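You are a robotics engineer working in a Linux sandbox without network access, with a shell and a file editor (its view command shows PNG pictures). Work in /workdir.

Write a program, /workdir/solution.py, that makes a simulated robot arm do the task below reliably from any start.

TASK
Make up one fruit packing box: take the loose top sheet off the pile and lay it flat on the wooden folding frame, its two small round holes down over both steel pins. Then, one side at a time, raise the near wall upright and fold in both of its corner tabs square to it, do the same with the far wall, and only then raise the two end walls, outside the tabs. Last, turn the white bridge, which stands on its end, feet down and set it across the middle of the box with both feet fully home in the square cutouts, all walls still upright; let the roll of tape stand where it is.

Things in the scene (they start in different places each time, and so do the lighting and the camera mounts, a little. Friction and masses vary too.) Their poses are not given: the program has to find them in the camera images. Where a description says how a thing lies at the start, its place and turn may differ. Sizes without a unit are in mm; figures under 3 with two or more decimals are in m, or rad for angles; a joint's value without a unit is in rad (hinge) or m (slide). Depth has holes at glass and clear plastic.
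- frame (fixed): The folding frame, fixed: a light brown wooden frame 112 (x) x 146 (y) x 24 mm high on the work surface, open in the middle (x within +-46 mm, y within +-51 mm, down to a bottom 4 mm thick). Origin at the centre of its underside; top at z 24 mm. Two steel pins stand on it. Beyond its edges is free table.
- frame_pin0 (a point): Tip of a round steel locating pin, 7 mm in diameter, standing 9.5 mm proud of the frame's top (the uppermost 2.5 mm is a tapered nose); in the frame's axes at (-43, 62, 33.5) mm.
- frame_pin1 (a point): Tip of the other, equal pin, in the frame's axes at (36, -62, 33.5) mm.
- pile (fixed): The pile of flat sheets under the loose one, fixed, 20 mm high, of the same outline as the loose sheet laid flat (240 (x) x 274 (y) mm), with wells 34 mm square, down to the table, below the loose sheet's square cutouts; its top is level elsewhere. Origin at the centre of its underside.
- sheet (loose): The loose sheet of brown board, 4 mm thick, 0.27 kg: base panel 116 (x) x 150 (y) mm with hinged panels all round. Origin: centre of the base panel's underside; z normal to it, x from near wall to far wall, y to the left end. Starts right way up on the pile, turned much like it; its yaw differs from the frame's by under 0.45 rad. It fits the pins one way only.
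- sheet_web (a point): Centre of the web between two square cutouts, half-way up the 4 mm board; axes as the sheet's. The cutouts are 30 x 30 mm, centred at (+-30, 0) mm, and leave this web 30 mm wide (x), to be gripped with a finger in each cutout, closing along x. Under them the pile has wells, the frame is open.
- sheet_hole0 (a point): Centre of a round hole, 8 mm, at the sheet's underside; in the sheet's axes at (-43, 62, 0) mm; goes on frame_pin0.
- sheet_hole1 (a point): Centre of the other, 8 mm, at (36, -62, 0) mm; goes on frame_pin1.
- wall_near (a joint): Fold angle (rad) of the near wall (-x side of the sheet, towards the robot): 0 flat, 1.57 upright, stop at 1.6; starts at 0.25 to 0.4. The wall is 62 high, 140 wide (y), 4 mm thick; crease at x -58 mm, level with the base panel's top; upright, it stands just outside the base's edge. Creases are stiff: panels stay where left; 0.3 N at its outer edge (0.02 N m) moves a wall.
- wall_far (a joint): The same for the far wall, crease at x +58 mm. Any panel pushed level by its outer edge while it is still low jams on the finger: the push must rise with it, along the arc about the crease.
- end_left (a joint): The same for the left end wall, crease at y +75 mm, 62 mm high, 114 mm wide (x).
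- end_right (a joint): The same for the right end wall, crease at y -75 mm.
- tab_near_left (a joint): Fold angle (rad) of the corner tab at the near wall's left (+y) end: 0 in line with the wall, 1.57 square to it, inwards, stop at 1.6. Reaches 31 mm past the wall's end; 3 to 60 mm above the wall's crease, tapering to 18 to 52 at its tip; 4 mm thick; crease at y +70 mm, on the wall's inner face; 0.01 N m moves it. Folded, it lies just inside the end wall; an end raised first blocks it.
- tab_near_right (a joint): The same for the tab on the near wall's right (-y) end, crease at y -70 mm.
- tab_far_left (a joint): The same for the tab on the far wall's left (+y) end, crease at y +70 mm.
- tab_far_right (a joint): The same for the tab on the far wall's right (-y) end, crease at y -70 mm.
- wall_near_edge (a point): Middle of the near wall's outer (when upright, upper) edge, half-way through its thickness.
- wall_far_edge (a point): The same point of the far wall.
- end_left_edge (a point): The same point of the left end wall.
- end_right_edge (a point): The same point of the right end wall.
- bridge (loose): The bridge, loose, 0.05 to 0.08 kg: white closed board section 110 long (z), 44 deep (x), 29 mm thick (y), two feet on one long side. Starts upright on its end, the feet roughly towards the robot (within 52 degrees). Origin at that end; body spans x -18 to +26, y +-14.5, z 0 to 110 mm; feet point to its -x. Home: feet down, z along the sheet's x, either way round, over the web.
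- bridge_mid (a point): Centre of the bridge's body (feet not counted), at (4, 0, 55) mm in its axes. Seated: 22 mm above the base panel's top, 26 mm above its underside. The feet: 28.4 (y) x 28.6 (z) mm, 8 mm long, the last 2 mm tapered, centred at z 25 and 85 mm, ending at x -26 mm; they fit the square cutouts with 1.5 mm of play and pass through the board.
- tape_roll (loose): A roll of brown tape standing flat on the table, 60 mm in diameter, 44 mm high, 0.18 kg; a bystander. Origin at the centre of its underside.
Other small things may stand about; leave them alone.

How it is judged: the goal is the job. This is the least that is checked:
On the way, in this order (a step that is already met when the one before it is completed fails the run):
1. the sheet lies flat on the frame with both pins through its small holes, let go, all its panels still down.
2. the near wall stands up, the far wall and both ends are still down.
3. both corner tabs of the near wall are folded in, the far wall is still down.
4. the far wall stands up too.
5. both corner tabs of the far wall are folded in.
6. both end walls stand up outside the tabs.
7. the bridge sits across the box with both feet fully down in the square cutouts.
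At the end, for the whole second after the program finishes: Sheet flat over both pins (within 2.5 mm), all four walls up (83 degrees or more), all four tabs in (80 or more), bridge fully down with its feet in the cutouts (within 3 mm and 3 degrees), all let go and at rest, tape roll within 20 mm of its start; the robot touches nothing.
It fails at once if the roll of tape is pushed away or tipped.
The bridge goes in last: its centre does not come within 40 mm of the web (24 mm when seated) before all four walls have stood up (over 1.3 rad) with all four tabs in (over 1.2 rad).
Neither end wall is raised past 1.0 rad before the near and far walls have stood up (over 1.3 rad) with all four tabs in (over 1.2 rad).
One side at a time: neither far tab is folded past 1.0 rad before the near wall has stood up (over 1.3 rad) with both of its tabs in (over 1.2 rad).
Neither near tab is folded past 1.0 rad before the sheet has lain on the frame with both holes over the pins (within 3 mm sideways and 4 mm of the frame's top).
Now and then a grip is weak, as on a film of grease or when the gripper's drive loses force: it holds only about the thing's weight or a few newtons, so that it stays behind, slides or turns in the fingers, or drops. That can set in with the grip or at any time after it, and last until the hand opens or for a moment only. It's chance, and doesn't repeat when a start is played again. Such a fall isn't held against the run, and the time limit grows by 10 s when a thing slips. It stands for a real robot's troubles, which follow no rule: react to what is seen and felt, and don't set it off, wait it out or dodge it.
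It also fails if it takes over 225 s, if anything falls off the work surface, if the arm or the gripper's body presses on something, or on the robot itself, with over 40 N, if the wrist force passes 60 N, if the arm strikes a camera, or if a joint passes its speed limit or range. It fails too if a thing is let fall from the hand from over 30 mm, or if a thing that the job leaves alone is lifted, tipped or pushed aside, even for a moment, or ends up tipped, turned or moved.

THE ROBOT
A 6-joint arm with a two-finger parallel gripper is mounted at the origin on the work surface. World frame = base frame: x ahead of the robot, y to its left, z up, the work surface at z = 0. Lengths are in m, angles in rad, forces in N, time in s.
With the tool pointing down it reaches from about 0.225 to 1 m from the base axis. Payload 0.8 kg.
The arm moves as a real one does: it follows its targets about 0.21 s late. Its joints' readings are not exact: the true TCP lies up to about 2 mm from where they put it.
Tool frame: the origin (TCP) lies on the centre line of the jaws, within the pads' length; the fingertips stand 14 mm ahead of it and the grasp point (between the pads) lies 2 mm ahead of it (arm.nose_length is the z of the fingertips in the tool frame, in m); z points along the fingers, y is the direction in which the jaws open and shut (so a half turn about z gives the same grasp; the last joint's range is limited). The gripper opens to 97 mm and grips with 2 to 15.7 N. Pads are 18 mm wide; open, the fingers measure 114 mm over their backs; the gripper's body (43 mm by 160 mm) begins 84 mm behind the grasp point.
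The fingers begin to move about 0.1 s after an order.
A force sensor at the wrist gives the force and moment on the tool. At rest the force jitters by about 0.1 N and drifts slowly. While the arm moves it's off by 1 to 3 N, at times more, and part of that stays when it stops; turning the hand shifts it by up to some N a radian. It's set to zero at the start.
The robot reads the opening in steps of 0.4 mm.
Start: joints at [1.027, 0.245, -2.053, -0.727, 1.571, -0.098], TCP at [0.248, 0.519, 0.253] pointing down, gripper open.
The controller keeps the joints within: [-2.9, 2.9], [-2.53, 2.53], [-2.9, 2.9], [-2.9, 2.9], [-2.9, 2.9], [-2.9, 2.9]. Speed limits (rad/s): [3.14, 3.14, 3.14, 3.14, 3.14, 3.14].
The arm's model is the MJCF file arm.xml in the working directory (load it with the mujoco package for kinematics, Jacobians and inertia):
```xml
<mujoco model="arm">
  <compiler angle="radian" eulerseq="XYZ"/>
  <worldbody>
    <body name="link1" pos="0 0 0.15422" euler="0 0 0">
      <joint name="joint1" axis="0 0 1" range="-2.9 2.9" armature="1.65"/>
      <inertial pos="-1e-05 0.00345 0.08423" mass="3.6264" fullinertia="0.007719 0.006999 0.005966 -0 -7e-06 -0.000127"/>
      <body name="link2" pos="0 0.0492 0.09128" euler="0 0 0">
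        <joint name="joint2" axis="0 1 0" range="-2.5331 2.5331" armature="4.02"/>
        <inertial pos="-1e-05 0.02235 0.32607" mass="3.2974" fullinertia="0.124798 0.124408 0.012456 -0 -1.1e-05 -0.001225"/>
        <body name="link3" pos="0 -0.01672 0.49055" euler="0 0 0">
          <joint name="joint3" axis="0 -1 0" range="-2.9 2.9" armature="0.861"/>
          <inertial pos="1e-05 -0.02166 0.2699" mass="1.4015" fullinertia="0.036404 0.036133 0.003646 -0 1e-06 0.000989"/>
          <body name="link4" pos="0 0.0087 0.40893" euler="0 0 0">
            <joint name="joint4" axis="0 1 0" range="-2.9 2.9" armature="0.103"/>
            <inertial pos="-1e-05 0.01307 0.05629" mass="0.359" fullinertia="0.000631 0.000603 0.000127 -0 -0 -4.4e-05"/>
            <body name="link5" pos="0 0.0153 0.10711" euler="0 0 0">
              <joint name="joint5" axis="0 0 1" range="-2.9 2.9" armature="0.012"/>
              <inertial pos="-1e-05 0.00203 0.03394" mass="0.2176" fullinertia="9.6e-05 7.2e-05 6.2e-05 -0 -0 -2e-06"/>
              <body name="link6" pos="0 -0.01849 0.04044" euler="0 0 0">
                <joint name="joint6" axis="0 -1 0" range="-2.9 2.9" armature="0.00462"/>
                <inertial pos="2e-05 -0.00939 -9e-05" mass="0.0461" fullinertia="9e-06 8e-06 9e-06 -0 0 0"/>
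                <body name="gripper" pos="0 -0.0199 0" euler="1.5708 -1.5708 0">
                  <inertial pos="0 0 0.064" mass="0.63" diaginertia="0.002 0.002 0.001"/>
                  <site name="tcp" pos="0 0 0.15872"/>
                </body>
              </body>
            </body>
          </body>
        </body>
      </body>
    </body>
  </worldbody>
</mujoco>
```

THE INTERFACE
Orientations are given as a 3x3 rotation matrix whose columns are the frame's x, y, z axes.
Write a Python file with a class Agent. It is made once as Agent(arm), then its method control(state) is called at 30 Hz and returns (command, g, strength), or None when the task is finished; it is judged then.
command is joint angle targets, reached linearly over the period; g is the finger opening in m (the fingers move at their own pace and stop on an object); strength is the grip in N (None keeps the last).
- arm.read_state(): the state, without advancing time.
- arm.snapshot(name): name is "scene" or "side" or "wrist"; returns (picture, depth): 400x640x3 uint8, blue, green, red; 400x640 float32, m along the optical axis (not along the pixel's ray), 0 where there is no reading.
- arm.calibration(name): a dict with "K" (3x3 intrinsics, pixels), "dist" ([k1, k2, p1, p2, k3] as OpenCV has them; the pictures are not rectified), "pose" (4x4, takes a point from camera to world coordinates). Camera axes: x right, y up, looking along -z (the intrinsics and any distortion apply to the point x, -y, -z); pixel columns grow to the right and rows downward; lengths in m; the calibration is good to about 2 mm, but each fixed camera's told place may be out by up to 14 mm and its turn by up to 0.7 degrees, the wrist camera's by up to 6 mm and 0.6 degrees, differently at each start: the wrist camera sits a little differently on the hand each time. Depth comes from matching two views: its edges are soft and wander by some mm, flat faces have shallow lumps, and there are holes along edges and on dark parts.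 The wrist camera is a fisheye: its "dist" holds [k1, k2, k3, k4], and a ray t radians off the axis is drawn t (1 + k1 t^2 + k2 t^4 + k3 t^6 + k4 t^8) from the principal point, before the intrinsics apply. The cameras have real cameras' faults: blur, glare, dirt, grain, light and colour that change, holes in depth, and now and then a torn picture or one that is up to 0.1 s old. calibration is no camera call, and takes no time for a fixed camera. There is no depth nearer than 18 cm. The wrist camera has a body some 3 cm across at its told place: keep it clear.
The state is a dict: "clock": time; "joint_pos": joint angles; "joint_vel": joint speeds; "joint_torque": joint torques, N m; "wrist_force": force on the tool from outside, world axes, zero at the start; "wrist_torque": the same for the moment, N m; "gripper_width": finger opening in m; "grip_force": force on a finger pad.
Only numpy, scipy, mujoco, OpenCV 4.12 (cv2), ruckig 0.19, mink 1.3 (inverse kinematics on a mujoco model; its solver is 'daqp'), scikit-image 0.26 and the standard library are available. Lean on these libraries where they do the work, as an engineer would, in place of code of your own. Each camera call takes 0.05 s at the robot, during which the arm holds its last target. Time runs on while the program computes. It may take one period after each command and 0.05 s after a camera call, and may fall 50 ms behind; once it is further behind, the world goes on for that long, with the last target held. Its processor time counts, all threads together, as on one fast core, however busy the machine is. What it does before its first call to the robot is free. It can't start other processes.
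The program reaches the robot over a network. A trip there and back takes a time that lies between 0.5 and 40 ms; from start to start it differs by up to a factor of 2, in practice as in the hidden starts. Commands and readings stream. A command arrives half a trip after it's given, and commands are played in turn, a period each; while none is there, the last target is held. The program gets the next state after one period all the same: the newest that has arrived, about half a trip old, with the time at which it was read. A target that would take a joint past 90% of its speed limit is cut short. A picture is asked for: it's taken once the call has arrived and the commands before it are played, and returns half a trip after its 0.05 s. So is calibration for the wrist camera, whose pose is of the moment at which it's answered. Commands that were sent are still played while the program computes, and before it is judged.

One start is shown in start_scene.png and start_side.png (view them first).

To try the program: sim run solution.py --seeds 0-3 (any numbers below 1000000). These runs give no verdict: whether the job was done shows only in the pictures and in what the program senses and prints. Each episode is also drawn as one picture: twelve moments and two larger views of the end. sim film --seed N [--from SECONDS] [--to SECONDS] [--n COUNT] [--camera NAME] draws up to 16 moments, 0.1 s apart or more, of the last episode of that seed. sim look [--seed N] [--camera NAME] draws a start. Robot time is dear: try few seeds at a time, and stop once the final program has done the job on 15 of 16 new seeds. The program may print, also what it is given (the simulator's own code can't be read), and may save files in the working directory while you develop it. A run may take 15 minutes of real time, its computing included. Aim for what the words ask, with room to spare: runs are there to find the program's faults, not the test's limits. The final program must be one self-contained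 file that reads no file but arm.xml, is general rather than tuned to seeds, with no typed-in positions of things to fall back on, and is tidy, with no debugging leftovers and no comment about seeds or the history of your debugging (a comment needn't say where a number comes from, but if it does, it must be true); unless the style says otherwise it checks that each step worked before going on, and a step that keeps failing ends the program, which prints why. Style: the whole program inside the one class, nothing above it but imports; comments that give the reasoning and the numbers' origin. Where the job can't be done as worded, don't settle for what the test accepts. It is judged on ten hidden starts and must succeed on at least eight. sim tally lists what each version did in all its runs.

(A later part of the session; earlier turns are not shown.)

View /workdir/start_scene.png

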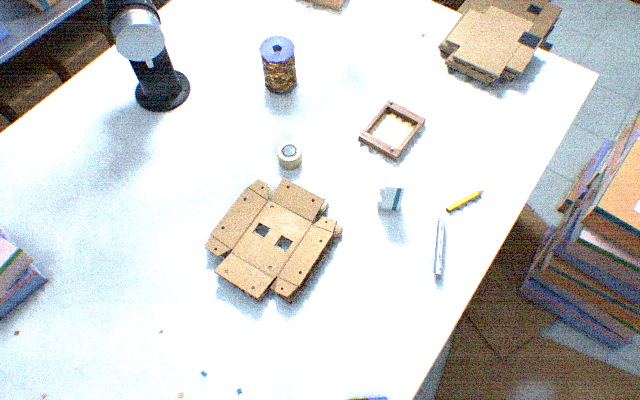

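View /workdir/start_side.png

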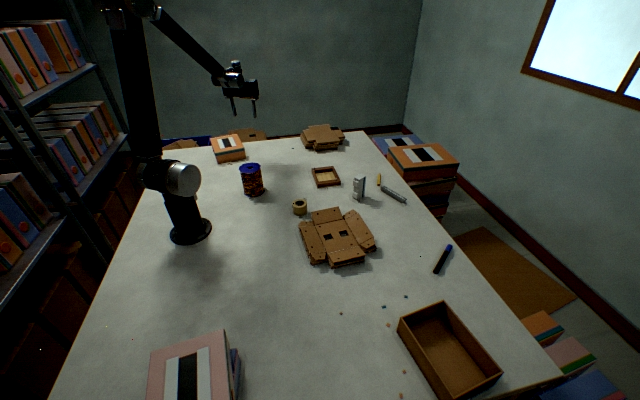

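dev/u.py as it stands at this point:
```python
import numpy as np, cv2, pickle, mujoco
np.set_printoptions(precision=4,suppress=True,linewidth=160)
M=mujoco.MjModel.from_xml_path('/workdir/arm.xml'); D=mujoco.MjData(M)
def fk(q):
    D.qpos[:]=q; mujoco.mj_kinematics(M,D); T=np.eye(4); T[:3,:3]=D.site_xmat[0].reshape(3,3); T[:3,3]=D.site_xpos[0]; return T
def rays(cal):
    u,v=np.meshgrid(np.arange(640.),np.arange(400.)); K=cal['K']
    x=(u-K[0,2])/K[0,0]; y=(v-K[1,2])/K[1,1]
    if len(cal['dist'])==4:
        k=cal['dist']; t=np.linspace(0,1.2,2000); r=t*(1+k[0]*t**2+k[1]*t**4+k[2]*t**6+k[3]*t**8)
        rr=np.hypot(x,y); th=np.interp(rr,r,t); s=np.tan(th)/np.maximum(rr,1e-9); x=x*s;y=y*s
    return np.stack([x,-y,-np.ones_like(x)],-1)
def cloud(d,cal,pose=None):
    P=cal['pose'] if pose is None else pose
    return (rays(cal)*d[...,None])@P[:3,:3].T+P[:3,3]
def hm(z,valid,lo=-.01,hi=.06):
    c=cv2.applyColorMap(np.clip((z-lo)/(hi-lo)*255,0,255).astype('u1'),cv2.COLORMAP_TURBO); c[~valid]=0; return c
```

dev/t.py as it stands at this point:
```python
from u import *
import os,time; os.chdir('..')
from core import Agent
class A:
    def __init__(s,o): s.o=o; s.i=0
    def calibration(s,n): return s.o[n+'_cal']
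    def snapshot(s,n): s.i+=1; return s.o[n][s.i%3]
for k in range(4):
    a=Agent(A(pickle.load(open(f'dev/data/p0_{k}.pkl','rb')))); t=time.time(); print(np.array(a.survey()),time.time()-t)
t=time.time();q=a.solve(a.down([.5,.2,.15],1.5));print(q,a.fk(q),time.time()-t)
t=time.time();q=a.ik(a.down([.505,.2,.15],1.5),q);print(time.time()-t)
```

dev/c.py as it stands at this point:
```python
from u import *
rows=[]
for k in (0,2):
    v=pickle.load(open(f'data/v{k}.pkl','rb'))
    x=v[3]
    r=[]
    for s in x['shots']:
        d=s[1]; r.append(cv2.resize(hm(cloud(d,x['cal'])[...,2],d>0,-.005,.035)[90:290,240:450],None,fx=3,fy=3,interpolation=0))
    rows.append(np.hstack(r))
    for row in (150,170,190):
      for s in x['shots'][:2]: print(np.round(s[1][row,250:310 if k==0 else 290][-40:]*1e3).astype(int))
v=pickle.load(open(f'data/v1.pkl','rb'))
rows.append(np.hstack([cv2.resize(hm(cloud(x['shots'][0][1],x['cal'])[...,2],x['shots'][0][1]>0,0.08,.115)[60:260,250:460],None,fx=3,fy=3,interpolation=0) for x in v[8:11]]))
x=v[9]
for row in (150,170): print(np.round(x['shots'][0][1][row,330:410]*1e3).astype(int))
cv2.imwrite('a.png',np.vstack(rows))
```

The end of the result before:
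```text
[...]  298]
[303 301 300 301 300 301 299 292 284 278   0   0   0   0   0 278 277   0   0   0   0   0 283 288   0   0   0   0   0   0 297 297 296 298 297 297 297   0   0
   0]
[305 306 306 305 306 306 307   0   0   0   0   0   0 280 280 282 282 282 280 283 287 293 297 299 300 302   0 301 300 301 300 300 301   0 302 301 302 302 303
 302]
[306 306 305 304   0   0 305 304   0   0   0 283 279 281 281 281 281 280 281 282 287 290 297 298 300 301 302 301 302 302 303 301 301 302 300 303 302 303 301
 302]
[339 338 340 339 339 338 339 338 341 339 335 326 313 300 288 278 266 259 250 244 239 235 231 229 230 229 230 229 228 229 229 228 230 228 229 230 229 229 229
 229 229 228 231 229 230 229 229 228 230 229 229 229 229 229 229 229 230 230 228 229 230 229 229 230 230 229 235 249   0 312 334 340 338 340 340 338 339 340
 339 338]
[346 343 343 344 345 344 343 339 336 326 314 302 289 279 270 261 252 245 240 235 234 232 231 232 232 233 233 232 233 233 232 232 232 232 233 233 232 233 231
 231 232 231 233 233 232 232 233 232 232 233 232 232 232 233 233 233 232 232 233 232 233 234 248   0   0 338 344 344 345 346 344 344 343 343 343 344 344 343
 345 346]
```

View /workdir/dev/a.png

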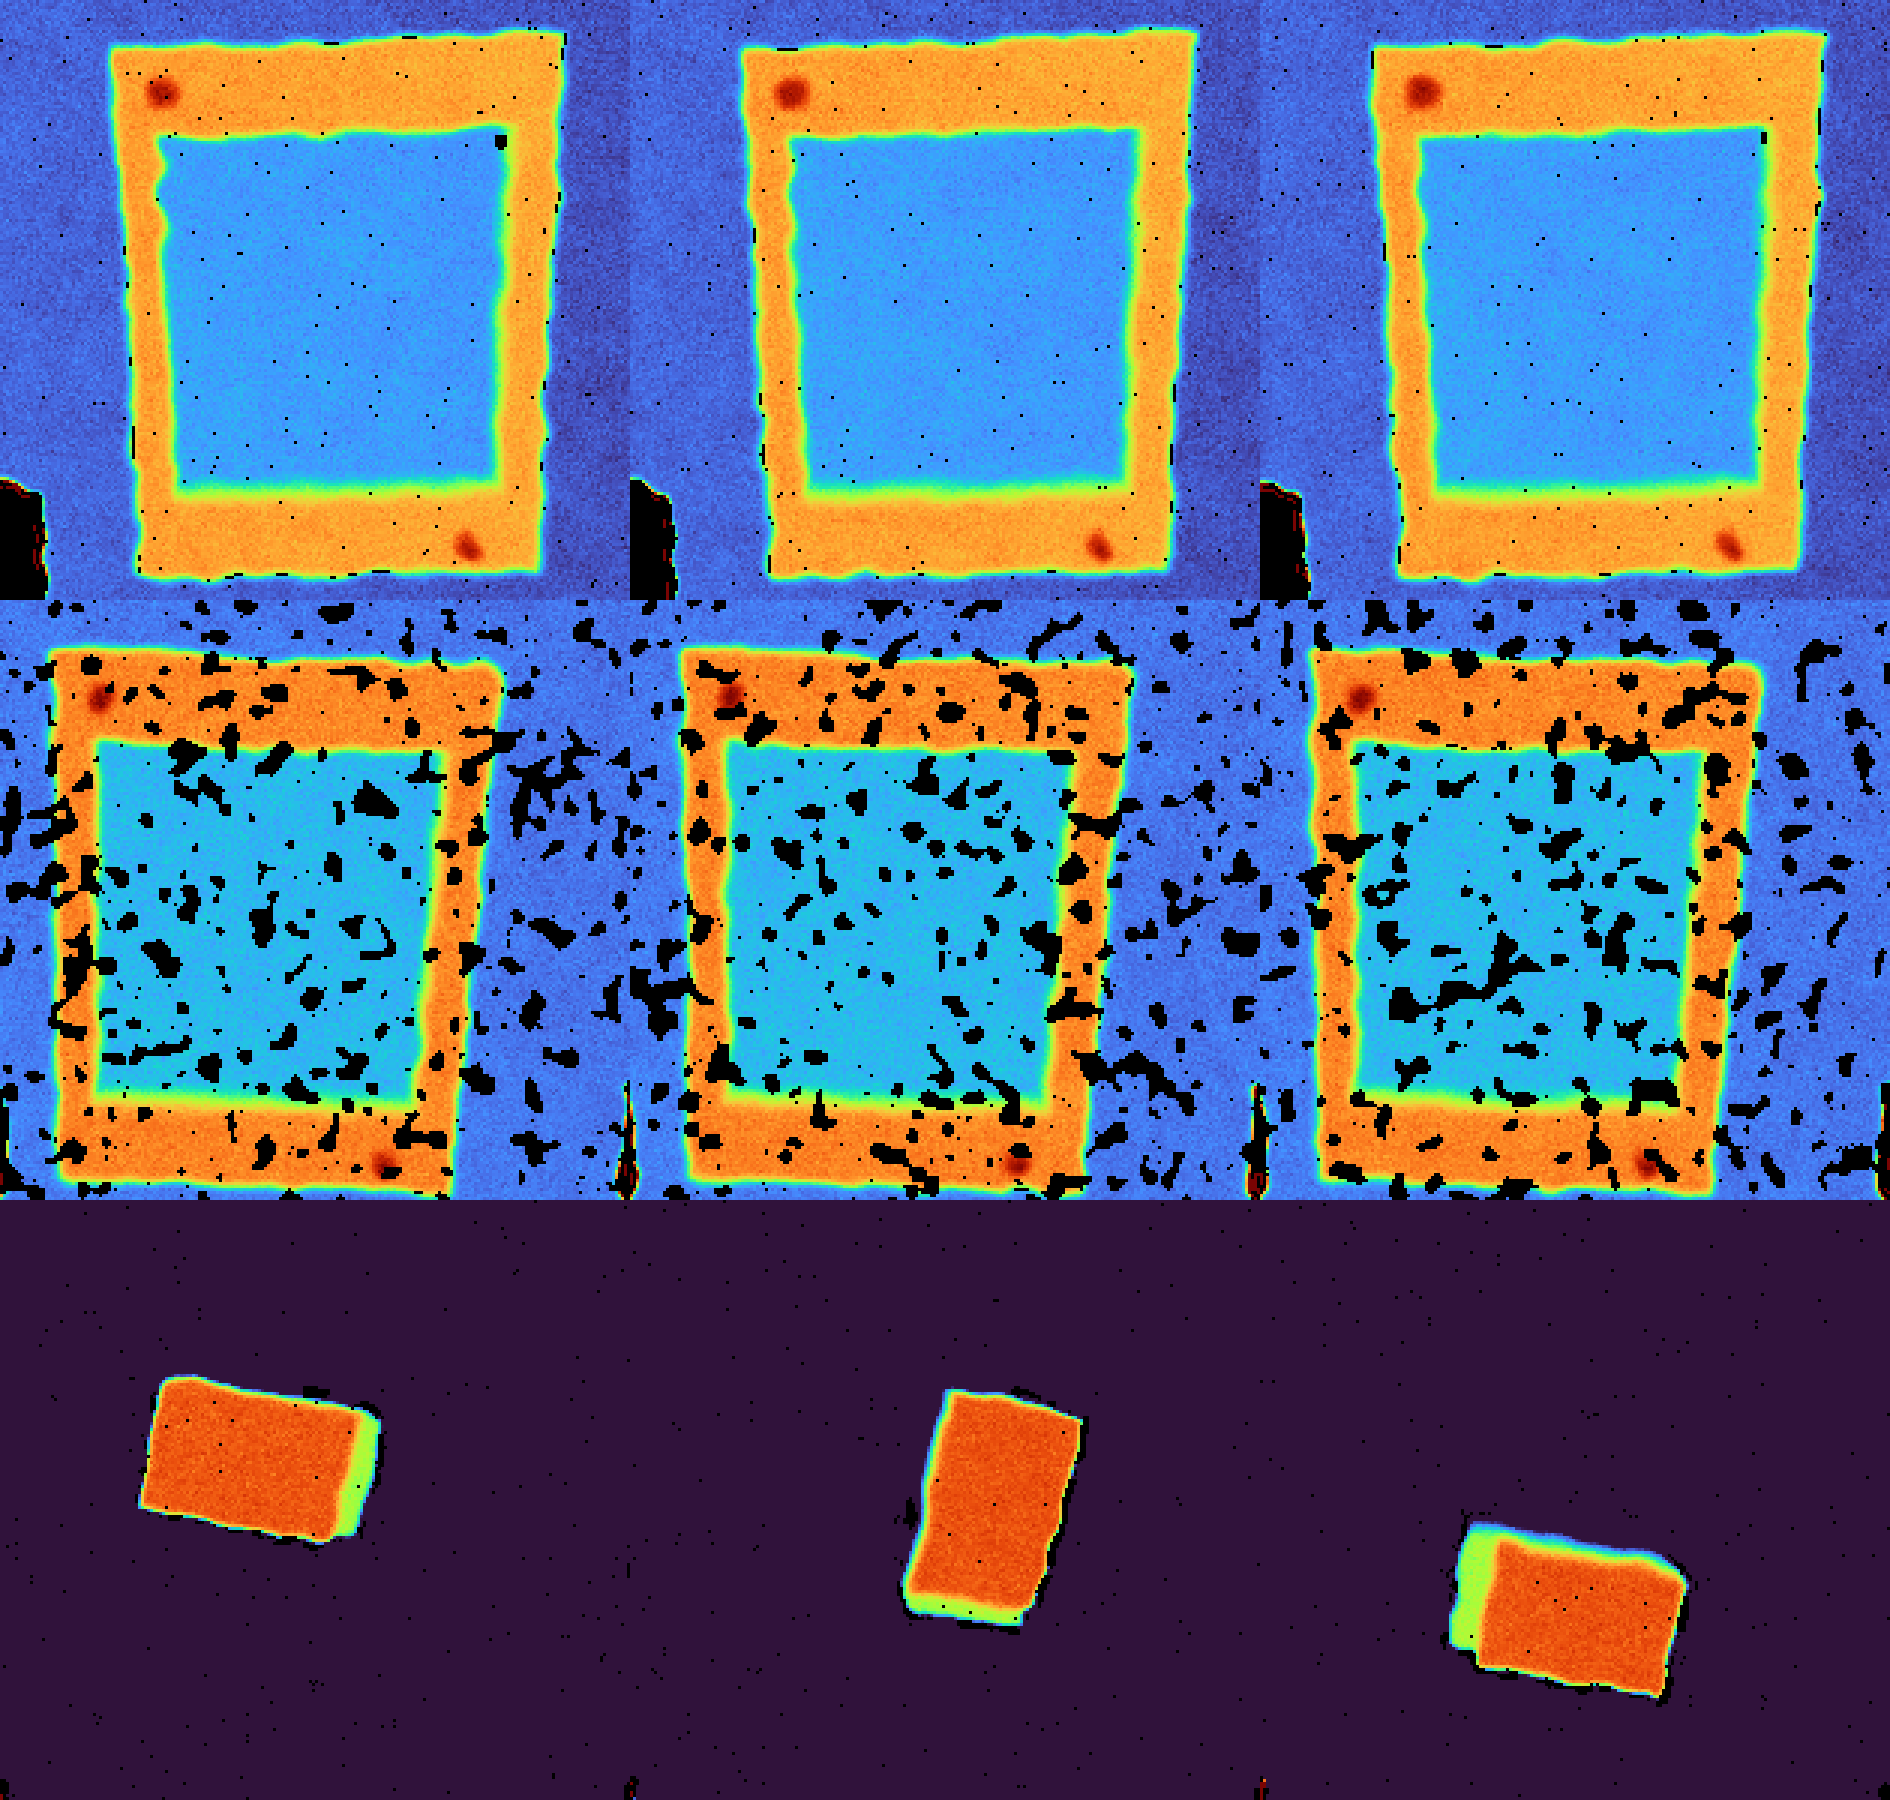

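```bash
cd /workdir/dev; cat > vis.py <<'E'

    # ---- wrist camera
    def init_wrist(self):
        cal = self.arm.calibration("wrist")
        self.K, self.dist = cal["K"], np.asarray(cal["dist"], float)
        self.mount = np.linalg.inv(self.fk(self.state["joint_pos"])) @ cal["pose"] @ np.diag([1.0, -1, -1, 1])

    def project(self, P):
        return cv2.fisheye.distortPoints((P[:, :2] / P[:, 2:])[None], self.K, self.dist)[0]

    def rays(self, px):
        xy = cv2.fisheye.undistortPoints(np.ascontiguousarray(px[None], float), self.K, self.dist)[0]
        return np.c_[xy, np.ones(len(xy))]

    @staticmethod
    def merge(depths):
        d = np.array(depths)
        with np.errstate(invalid="ignore"):
            return (d.sum(0) / (d > 0).sum(0)).astype(np.float32)

    @staticmethod
    def nudge(x):
        T = np.eye(4)
        T[:3, :3], T[:3, 3] = cv2.Rodrigues(np.array(x[3:6], float))[0], x[:3]
        return T

    @staticmethod
    def solid(boxes, pitch):
        faces, edges = [], []
        eye = np.eye(3)
        for part, lo, hi in boxes:
            lo, hi = np.array(lo) / 1e3, np.array(hi) / 1e3
            def spread(k, step):
                n = int(max(0, hi[k] - lo[k] - 0.006) / step)
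                return (lo[k] + hi[k]) / 2 + (np.arange(n + 1) - n / 2) * step
            for i, j, k in ((0, 1, 2), (1, 2, 0), (2, 0, 1)):
                for si, ci in ((-1, lo[i]), (1, hi[i])):
                    if min(hi[j] - lo[j], hi[k] - lo[k]) > 0.008:
                        faces += [np.r_[part, ci * eye[i] + u * eye[j] + v * eye[k], si * eye[i]]
                                  for u in spread(j, pitch) for v in spread(k, pitch)]
                    if hi[k] - lo[k] > 0.008:
                        edges += [np.r_[part, ci * eye[i] + cj * eye[j] + v * eye[k], si * eye[i], sj * eye[j]]
                                  for sj, cj in ((-1, lo[j]), (1, hi[j])) for v in spread(k, 0.003)]
        return np.array(faces), np.array(edges)

    def match(self, solid, to_cam, depth, reach):
        def seen(rows):
            M = to_cam[rows[:, 0].astype(int)]
            R = M[:, :3, :3]
            P = np.einsum("nij,nj->ni", R, rows[:, 1:4]) + M[:, :3, 3]
            ok = (P[:, 2] > 0.17) & (np.hypot(P[:, 0], P[:, 1]) < 1.1 * P[:, 2])
            return rows[ok], R[ok], P[ok], P[ok] / np.linalg.norm(P[ok], axis=1, keepdims=True)

        def read(px):
            return ndimage.map_coordinates(depth, [px[..., 1], px[..., 0]], order=1, cval=np.nan)

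        out = []
        rows, R, P, sight = seen(solid[0])
        if len(rows):
            n = np.einsum("nij,nj->ni", R, rows[:, 4:7])
            C = P * (read(self.project(P)) / P[:, 2])[:, None]
            ok = ((n * sight).sum(1) < -0.35) & (abs(((C - P) * n).sum(1)) < reach)
            out.append(np.c_[rows[:, :7], C, np.zeros(len(C))][ok])
        rows, R, P, sight = seen(solid[1])
        a, b = (np.einsum("nij,nj->ni", R, rows[:, k:k + 3]) for k in (4, 7))
        fa, fb = (a * sight).sum(1), (b * sight).sum(1)
        ok = (np.minimum(fa, fb) < -0.35) & (np.maximum(fa, fb) > 0)
        if ok.any():
            rows, R, P = rows[ok], R[ok], P[ok]
            n = a[ok] * abs(fb[ok, None]) + b[ok] * abs(fa[ok, None])
            n /= np.linalg.norm(n, axis=1, keepdims=True)
            px = self.project(P)
            way = self.project(P + 1e-3 * n) - px
            way /= np.linalg.norm(way, axis=1, keepdims=True)
            half = int(reach * self.K[0, 0] / np.median(P[:, 2])) + 4
            s = np.arange(-half, half + 1)
            d = read(px[:, None] + s[:, None] * way[:, None])
            near, far = d[:, :-6], d[:, 6:]
            rise = np.nan_to_num(d[:, 4:-2] - d[:, 2:-4]) * (abs(near - P[:, 2:]) < reach + 0.003)
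            k = rise.argmax(1)
            i = np.arange(len(k))
            w = d[i[:, None], k[:, None] + np.arange(7)]
            step = w[:, -1] - w[:, 0]
            ok = (step > 0.01) & (rise[i, k] > 0.4 * step) & np.isfinite(w).all(1)
            if ok.any():
                w, step = w[ok], step[ok]
                at = s[k[ok] + 6] - np.trapezoid((w - w[:, :1]) / step[:, None], axis=1)
                C = self.rays(px[ok] + at[:, None] * way[ok]) * P[ok, 2:]
                out.append(np.c_[rows[ok, :4], np.einsum("nji,nj->ni", R[ok], n[ok]), C, np.ones(len(C))])
        return np.vstack(out) if out else np.zeros((0, 11))

    def fit(self, solid, layout, spread, views, reaches=(0.008, 0.004, 0.0025)):
        spread = np.r_[spread, 0.001]
        x = np.zeros(len(spread))
        for reach in reaches:
            parts, mount = layout(x)
            found = [self.match(solid, np.linalg.inv(hand @ mount) @ parts, depth, reach) for hand, depth in views]
            view = np.concatenate([np.full(len(f), k) for k, f in enumerate(found)])
            rows = np.vstack(found)
            part, edge = rows[:, 0].astype(int), rows[:, 10]
            hands = np.array([hand for hand, _ in views])

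            def misfit(x):
                parts, mount = layout(x)
                M = (np.linalg.inv(parts)[None] @ (hands @ mount)[:, None])[view, part]
                P = np.einsum("nij,nj->ni", M[:, :3, :3], rows[:, 7:10]) + M[:, :3, 3]
                return np.r_[(((P - rows[:, 1:4]) * rows[:, 4:7]).sum(1) - edge * x[-1]) / 0.001, x / spread]
            r = optimize.least_squares(misfit, x, x_scale=spread, loss="soft_l1", max_nfev=6)
            x = r.x
        self.dbg = rows, view, r.fun[:len(rows)]
        return x
E
cat core.py vis.py > core2.py
cat > t.py <<'E'
from u import *
import os,time; os.chdir('..')
from core2 import Agent
class A:
    def calibration(s,n): return s.c
for k in range(3):
    v=pickle.load(open(f'dev/data/v{k}.pkl','rb'))
    arm=A(); arm.c=v[2]['cal']; a=Agent(arm); a.state={'joint_pos':v[2]['q']}; a.init_wrist()
    views=[(a.fk(x['q']),a.merge([s[1] for s in x['shots']])) for x in v]
    fr=a.solid([(0,(-56,51,0),(56,73,24)),(0,(-56,-73,0),(56,-51,24)),(0,(-56,-51,0),(-46,51,24)),(0,(46,-51,0),(56,51,24))],.008)
    tb=a.solid([(0,(-130,-130,-1),(130,130,0))],.016)[0]; tb=tb[(abs(tb[:,1])>.065)|(abs(tb[:,2])>.082)]
    fr=(np.vstack([fr[0],tb]),fr[1])
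    T=v[2]['T']; F0=a.pose([T[0,3],T[1,3],0],np.arctan2(T[1,0],T[0,0]))
    x=a.fit(fr,lambda x:((F0@a.nudge(x))[None],a.mount),[.02,.02,.005,.01,.01,.1],views[2:3],(.02,.02,.01,.004)); F0=F0@a.nudge(x)
    t=time.time()
    lay=lambda x:((F0@a.nudge(x))[None],a.mount@a.nudge(x[6:])@np.diag([1+x[12],1+x[12],1+x[13],1]))
    for sel in ([1,2,3],[4,5,6],range(8)):
      for sc in (1e-6,.01):
        x=a.fit(fr,lay,[.02,.02,.0002,.005,.005,.1]+[.004]*3+[.007]*3+[sc,sc],[views[i] for i in sel],(.012,.006,.003))
        rows,vi,r=a.dbg; print(k,x*1e3,r[rows[:,10]==0].std().round(2),r[rows[:,10]==1].std().round(2),round(time.time()-t,2)); t=time.time()
    F,X=lay(x)
    for i in range(8):
        y=a.fit(fr,lambda x:(F@a.nudge(x),X),[.02,.02,.005,.01,.01,.1],views[i:i+1],(.004,.003)); print('   ',i,y*1e3)
    a.mount=X
    sh=a.solid([(0,(-58,15,0),(58,75,4)),(0,(-58,-75,0),(58,-15,4)),(0,(-58,-15,0),(-45,15,4)),(0,(45,-15,0),(58,15,4)),(0,(-15,-15,0),(15,15,4))]+[(i+1,(0,-w,-4),(62,w,0)) for i,w in enumerate((70,70,57,57))],.008)
    T=v[11]['T']; S0=a.pose([T[0,3],T[1,3],0.02],np.arctan2(T[1,0],T[0,0])-np.pi/2)
    def lay(x):
        S=S0@a.nudge(x)
        return np.array([S]+[S@a.pose(yaw=y)@a.nudge([d,0,.004,0,-(.32+t),0]) for y,d,t in zip((np.pi,0,np.pi/2,-np.pi/2),(.058,.058,.075,.075),x[6:10])]),a.mount
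    for j in range(4):
        vv=views[11] if j==0 else (views[11][0],a.merge([v[11]['shots'][j-1][1]]))
        t=time.time();x=a.fit(sh,lay,[.02,.02,.005,.02,.02,.1]+[.1]*4,[vv],(.02,.015,.008,.004,.003)); rows,vi,r=a.dbg; print('sheet',x*1e3,r[rows[:,10]==0].std().round(2),r[rows[:,10]==1].std().round(2),(rows[:,10]==1).sum(),round(time.time()-t,2))
E
OMP_NUM_THREADS=1 python t.py
```

```text
0 [ 3.8116  0.0439 -0.0002 -8.1876 -2.5858 -1.3817 -2.5842 -2.7341 -0.7497  2.4286  7.9389  1.8713 -0.     -0.      0.1741] 0.44 0.52 0.04
0 [ 3.7877  0.0445  0.0008 -8.2312 -2.5658 -1.3036 -2.5439 -2.8211 -0.2983  2.2172  7.9129  1.8691 -1.9522 -1.5534  0.0891] 0.42 0.52 0.04
0 [ 3.8331 -0.0629  0.0006 -8.168  -2.4414 -1.594  -2.515  -2.9554 -0.4403  1.9542  7.9485  1.5732 -0.     -0.      0.2213] 0.35 0.36 0.04
0 [ 3.8109 -0.0636  0.0024 -8.14   -2.396  -1.4897 -2.4954 -2.8024  0.3542  2.6812  7.94    1.5866 -0.966  -3.7157  0.1435] 0.35 0.39 0.04
0 [ 3.8024  0.0052  0.     -8.0542 -2.145  -0.3824 -2.6078 -2.9336 -0.717   1.5217  8.2547  0.9923 -0.     -0.      0.2451] 0.48 0.51 0.08
0 [ 3.7661 -0.0112  0.0029 -8.2616 -2.3813 -0.7339 -2.5363 -2.822   0.5069  2.2691  8.1965  1.4373 -2.7162 -4.3453  0.0467] 0.4 0.52 0.08
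    0 [-0.0586  0.2641 -0.0193 -0.0504 -0.0249 -0.7968 -0.0021]
    1 [-0.0182 -0.0879  0.0555  0.3763 -0.1958 -1.4739  0.161 ]
    2 [-0.2201 -0.0195 -0.017  -0.2785  0.4177  1.7897 -0.1684]
    3 [ 0.1361  0.1392  0.0226 -0.3296 -0.3538 -0.1372  0.1202]
    4 [ 0.0424 -0.0822  0.0475 -0.3004  0.1117 -1.7953  0.0126]
    5 [-0.1059 -0.029  -0.045   0.5212 -0.2697 -1.3722  0.0811]
    6 [ 0.0628 -0.0365  0.0005  0.3034  0.4153  1.5745  0.0099]
    7 [-0.0617 -0.3137 -0.0524 -0.1475 -0.0936  3.2187  0.2423]
sheet [  9.3166  -5.787   -0.662    0.8815   0.0044   9.8854 -65.5072  35.7012 -48.755   56.3429   0.4766] 0.36 0.77 191 0.05
sheet [  9.3304  -5.8375  -0.6979   0.0549   1.0097  10.5503 -67.4339  40.9014 -43.7702  55.5407   0.5375] 0.52 0.83 124 0.05
sheet [  9.2048  -5.9346  -0.6655   0.7409  -0.1297   8.569  -63.3128  36.0552 -49.1557  57.7008   0.405 ] 0.52 0.87 125 0.05
sheet [  9.2276  -6.1338  -0.6648   0.8639  -0.209    9.2794 -64.3839  32.3332 -52.8402  57.652    0.5442] 0.57 0.89 127 0.05
1 [ 4.2898  1.2394 -0.0009  4.4297  0.2299 -1.0983  0.2333 -4.0562 -1.2246 -0.2257 -4.2481 -1.1771  0.      0.      0.013 ] 0.43 0.52 0.03
1 [ 4.3053  1.1901 -0.0022  4.317   0.2003 -1.2141  0.174  -3.9107 -1.8542  0.1396 -4.1884 -1.1594  3.1715  2.1848  0.1512] 0.42 0.5 0.04
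1 [ 4.1603  1.0836 -0.0011  4.8577  0.3266 -0.3619  0.1998 -3.8834 -1.3233  0.3476 -4.5157 -1.241   0.      0.     -0.0203] 0.36 0.46 0.04
1 [ 4.1606  1.0909 -0.0017  4.7799  0.4708  0.0898  0.1254 -3.7813 -1.5786  0.8135 -4.5932 -1.2363  2.7729  1.2055  0.1172] 0.37 0.42 0.04
1 [ 4.2618  1.2068 -0.0007  4.4488  0.2483  2.914  -0.004  -3.9891 -1.2486 -0.0498 -3.4927 -4.3043  0.      0.     -0.0495] 0.41 0.51 0.08
1 [ 4.2885  1.1787 -0.0013  4.3967  0.4346  3.7842 -0.1152 -3.8617 -1.5163  0.1824 -3.2534 -5.1881  2.6732  1.0028  0.0817] 0.4 0.5 0.08
    0 [-0.0704  0.0549 -0.011  -0.1524 -0.3241  5.0456 -0.1628]
    1 [ 0.1215 -0.0211  0.0483  0.0225 -0.0975 -2.0573  0.1808]
    2 [-0.0457  0.1245  0.0116  0.025  -0.1741  0.2695  0.0144]
    3 [ 0.0866  0.0552 -0.0113 -0.2259 -0.3018 -0.1278  0.1024]
    4 [-0.0519 -0.0567  0.0596 -0.124   0.2117 -0.9293  0.1243]
    5 [-0.0909 -0.043  -0.026  -0.1765  0.4906  0.19    0.0664]
    6 [-0.0785 -0.1195 -0.0821  1.5098  0.1734  3.2977  0.1668]
    7 [-0.1313  0.053  -0.064  -0.3549 -0.0383 -1.7033  0.0794]
sheet [ 11.0941 -13.0322  -1.3634   0.3386  -0.1994  24.6644  26.5352  -8.9069  20.6146  71.639    0.2401] 0.36 0.56 159 0.05
sheet [ 11.1132 -12.9466  -1.3719   1.1348   0.2381  26.0171  25.1257  -5.6501  18.9223  74.8696   0.1897] 0.52 0.68 100 0.05
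sheet [ 11.1294 -13.1141  -1.3744  -1.2075  -0.528   23.6453  28.1781  -9.6608  26.1881  67.3592   0.1652] 0.51 0.72 104 0.05
sheet [ 11.1143 -12.6392  -1.354    2.4461  -1.2194  25.0655  29.168  -14.5021  18.3667  73.7788   0.2068] 0.52 0.59 96 0.05
2 [ 2.8197 -4.9588 -0.0004 -2.0435 -2.6979 -4.2178  4.201  -1.3528 -0.5058  3.022   2.3517 -0.068   0.      0.     -0.0843] 0.43 0.56 0.04
2 [ 2.8003 -4.9956 -0.0032 -1.9999 -2.7178 -3.7875  4.1373 -1.3231 -1.842   2.9336  2.4392 -0.0506  3.548   4.5752  0.0758] 0.41 0.54 0.04
2 [ 2.7277 -5.0698 -0.0009 -2.3488 -2.8867 -4.846   4.2988 -1.2623 -0.765   2.9751  2.339   0.0136  0.      0.     -0.1749] 0.39 0.45 0.03
2 [ 2.7621 -5.0658 -0.0023 -2.1627 -2.6531 -4.8007  4.2096 -1.1028 -1.3506  3.6741  2.4967  0.0949  5.6447  2.8058  0.1256] 0.43 0.42 0.03
2 [ 2.7872 -5.0387 -0.0008 -2.3523 -2.992  -4.7697  4.3022 -1.2508 -0.5849  3.5516  2.3389  0.0669  0.      0.     -0.1297] 0.45 0.58 0.07
2 [ 2.7926 -5.0636 -0.0026 -2.214  -2.7289 -4.5317  4.2094 -1.1278 -1.3711  3.675   2.474   0.0386  4.8924  2.8973  0.1239] 0.42 0.54 0.07
    0 [-0.2065 -0.0358  0.0291 -0.18    0.3499  3.489   0.1506]
    1 [-0.0658 -0.0688  0.0945  0.3664  0.1719 -0.7423  0.1397]
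    2 [-0.2578  0.1138  0.0145  0.4047 -0.3016  5.3128 -0.0696]
    3 [ 0.2143  0.1572 -0.0095 -0.0086 -0.2148 -1.204   0.2004]
    4 [ 0.1115  0.0456  0.1102 -0.0135 -0.2638  2.2356  0.043 ]
    5 [-0.0859  0.1328 -0.071  -0.1934 -0.3    -0.6456  0.1005]
    6 [-0.0074 -0.1374 -0.0236  0.0069 -0.0843 -1.8476  0.0761]
    7 [ 0.2726 -0.0602 -0.0739  0.2657  0.3986 -3.8223  0.168 ]
sheet [ -2.8834  -2.1387   0.8671   0.9364  -0.4249  -1.2545  41.8312 -24.7039  -7.5986 -54.0432   0.316 ] 0.37 0.58 177 0.05
sheet [ -2.9305  -2.1962   0.8815   1.2307  -0.9092   0.7042  45.5658 -27.3216  -7.4566 -53.1866   0.3436] 0.55 0.62 93 0.05
sheet [ -2.9243  -2.1759   0.8674  -0.0003   0.207   -1.679   40.4148 -20.9833  -6.2574 -56.4034   0.3238] 0.54 0.62 78 0.05
sheet [ -2.8225  -1.9039   0.839    1.5314  -0.5421  -0.9808  42.8918 -22.7527  -7.3241 -51.8697   0.3173] 0.51 0.72 73 0.05
```

```bash
cd /workdir/dev; cat > c.py <<'E'
from u import *
rows=[]
for k in range(3):
    x=pickle.load(open(f'data/v{k}.pkl','rb'))[11]
    im=np.mean([s[0] for s in x['shots']],0); im=np.clip(im*120/im.mean(),0,255).astype('u1')
    ds=np.array([s[1] for s in x['shots']]); d=ds.sum(0)/np.maximum((ds>0).sum(0),1)
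    h=hm(cloud(d,x['cal'])[...,2],d>0,-.003,.035)
    rows.append(np.hstack([cv2.resize(i[50:250,170:490],None,fx=3,fy=3,interpolation=cv2.INTER_CUBIC) for i in (im,h)]))
cv2.imwrite('a.png',np.vstack(rows))
E
python c.py
```

View /workdir/dev/a.png

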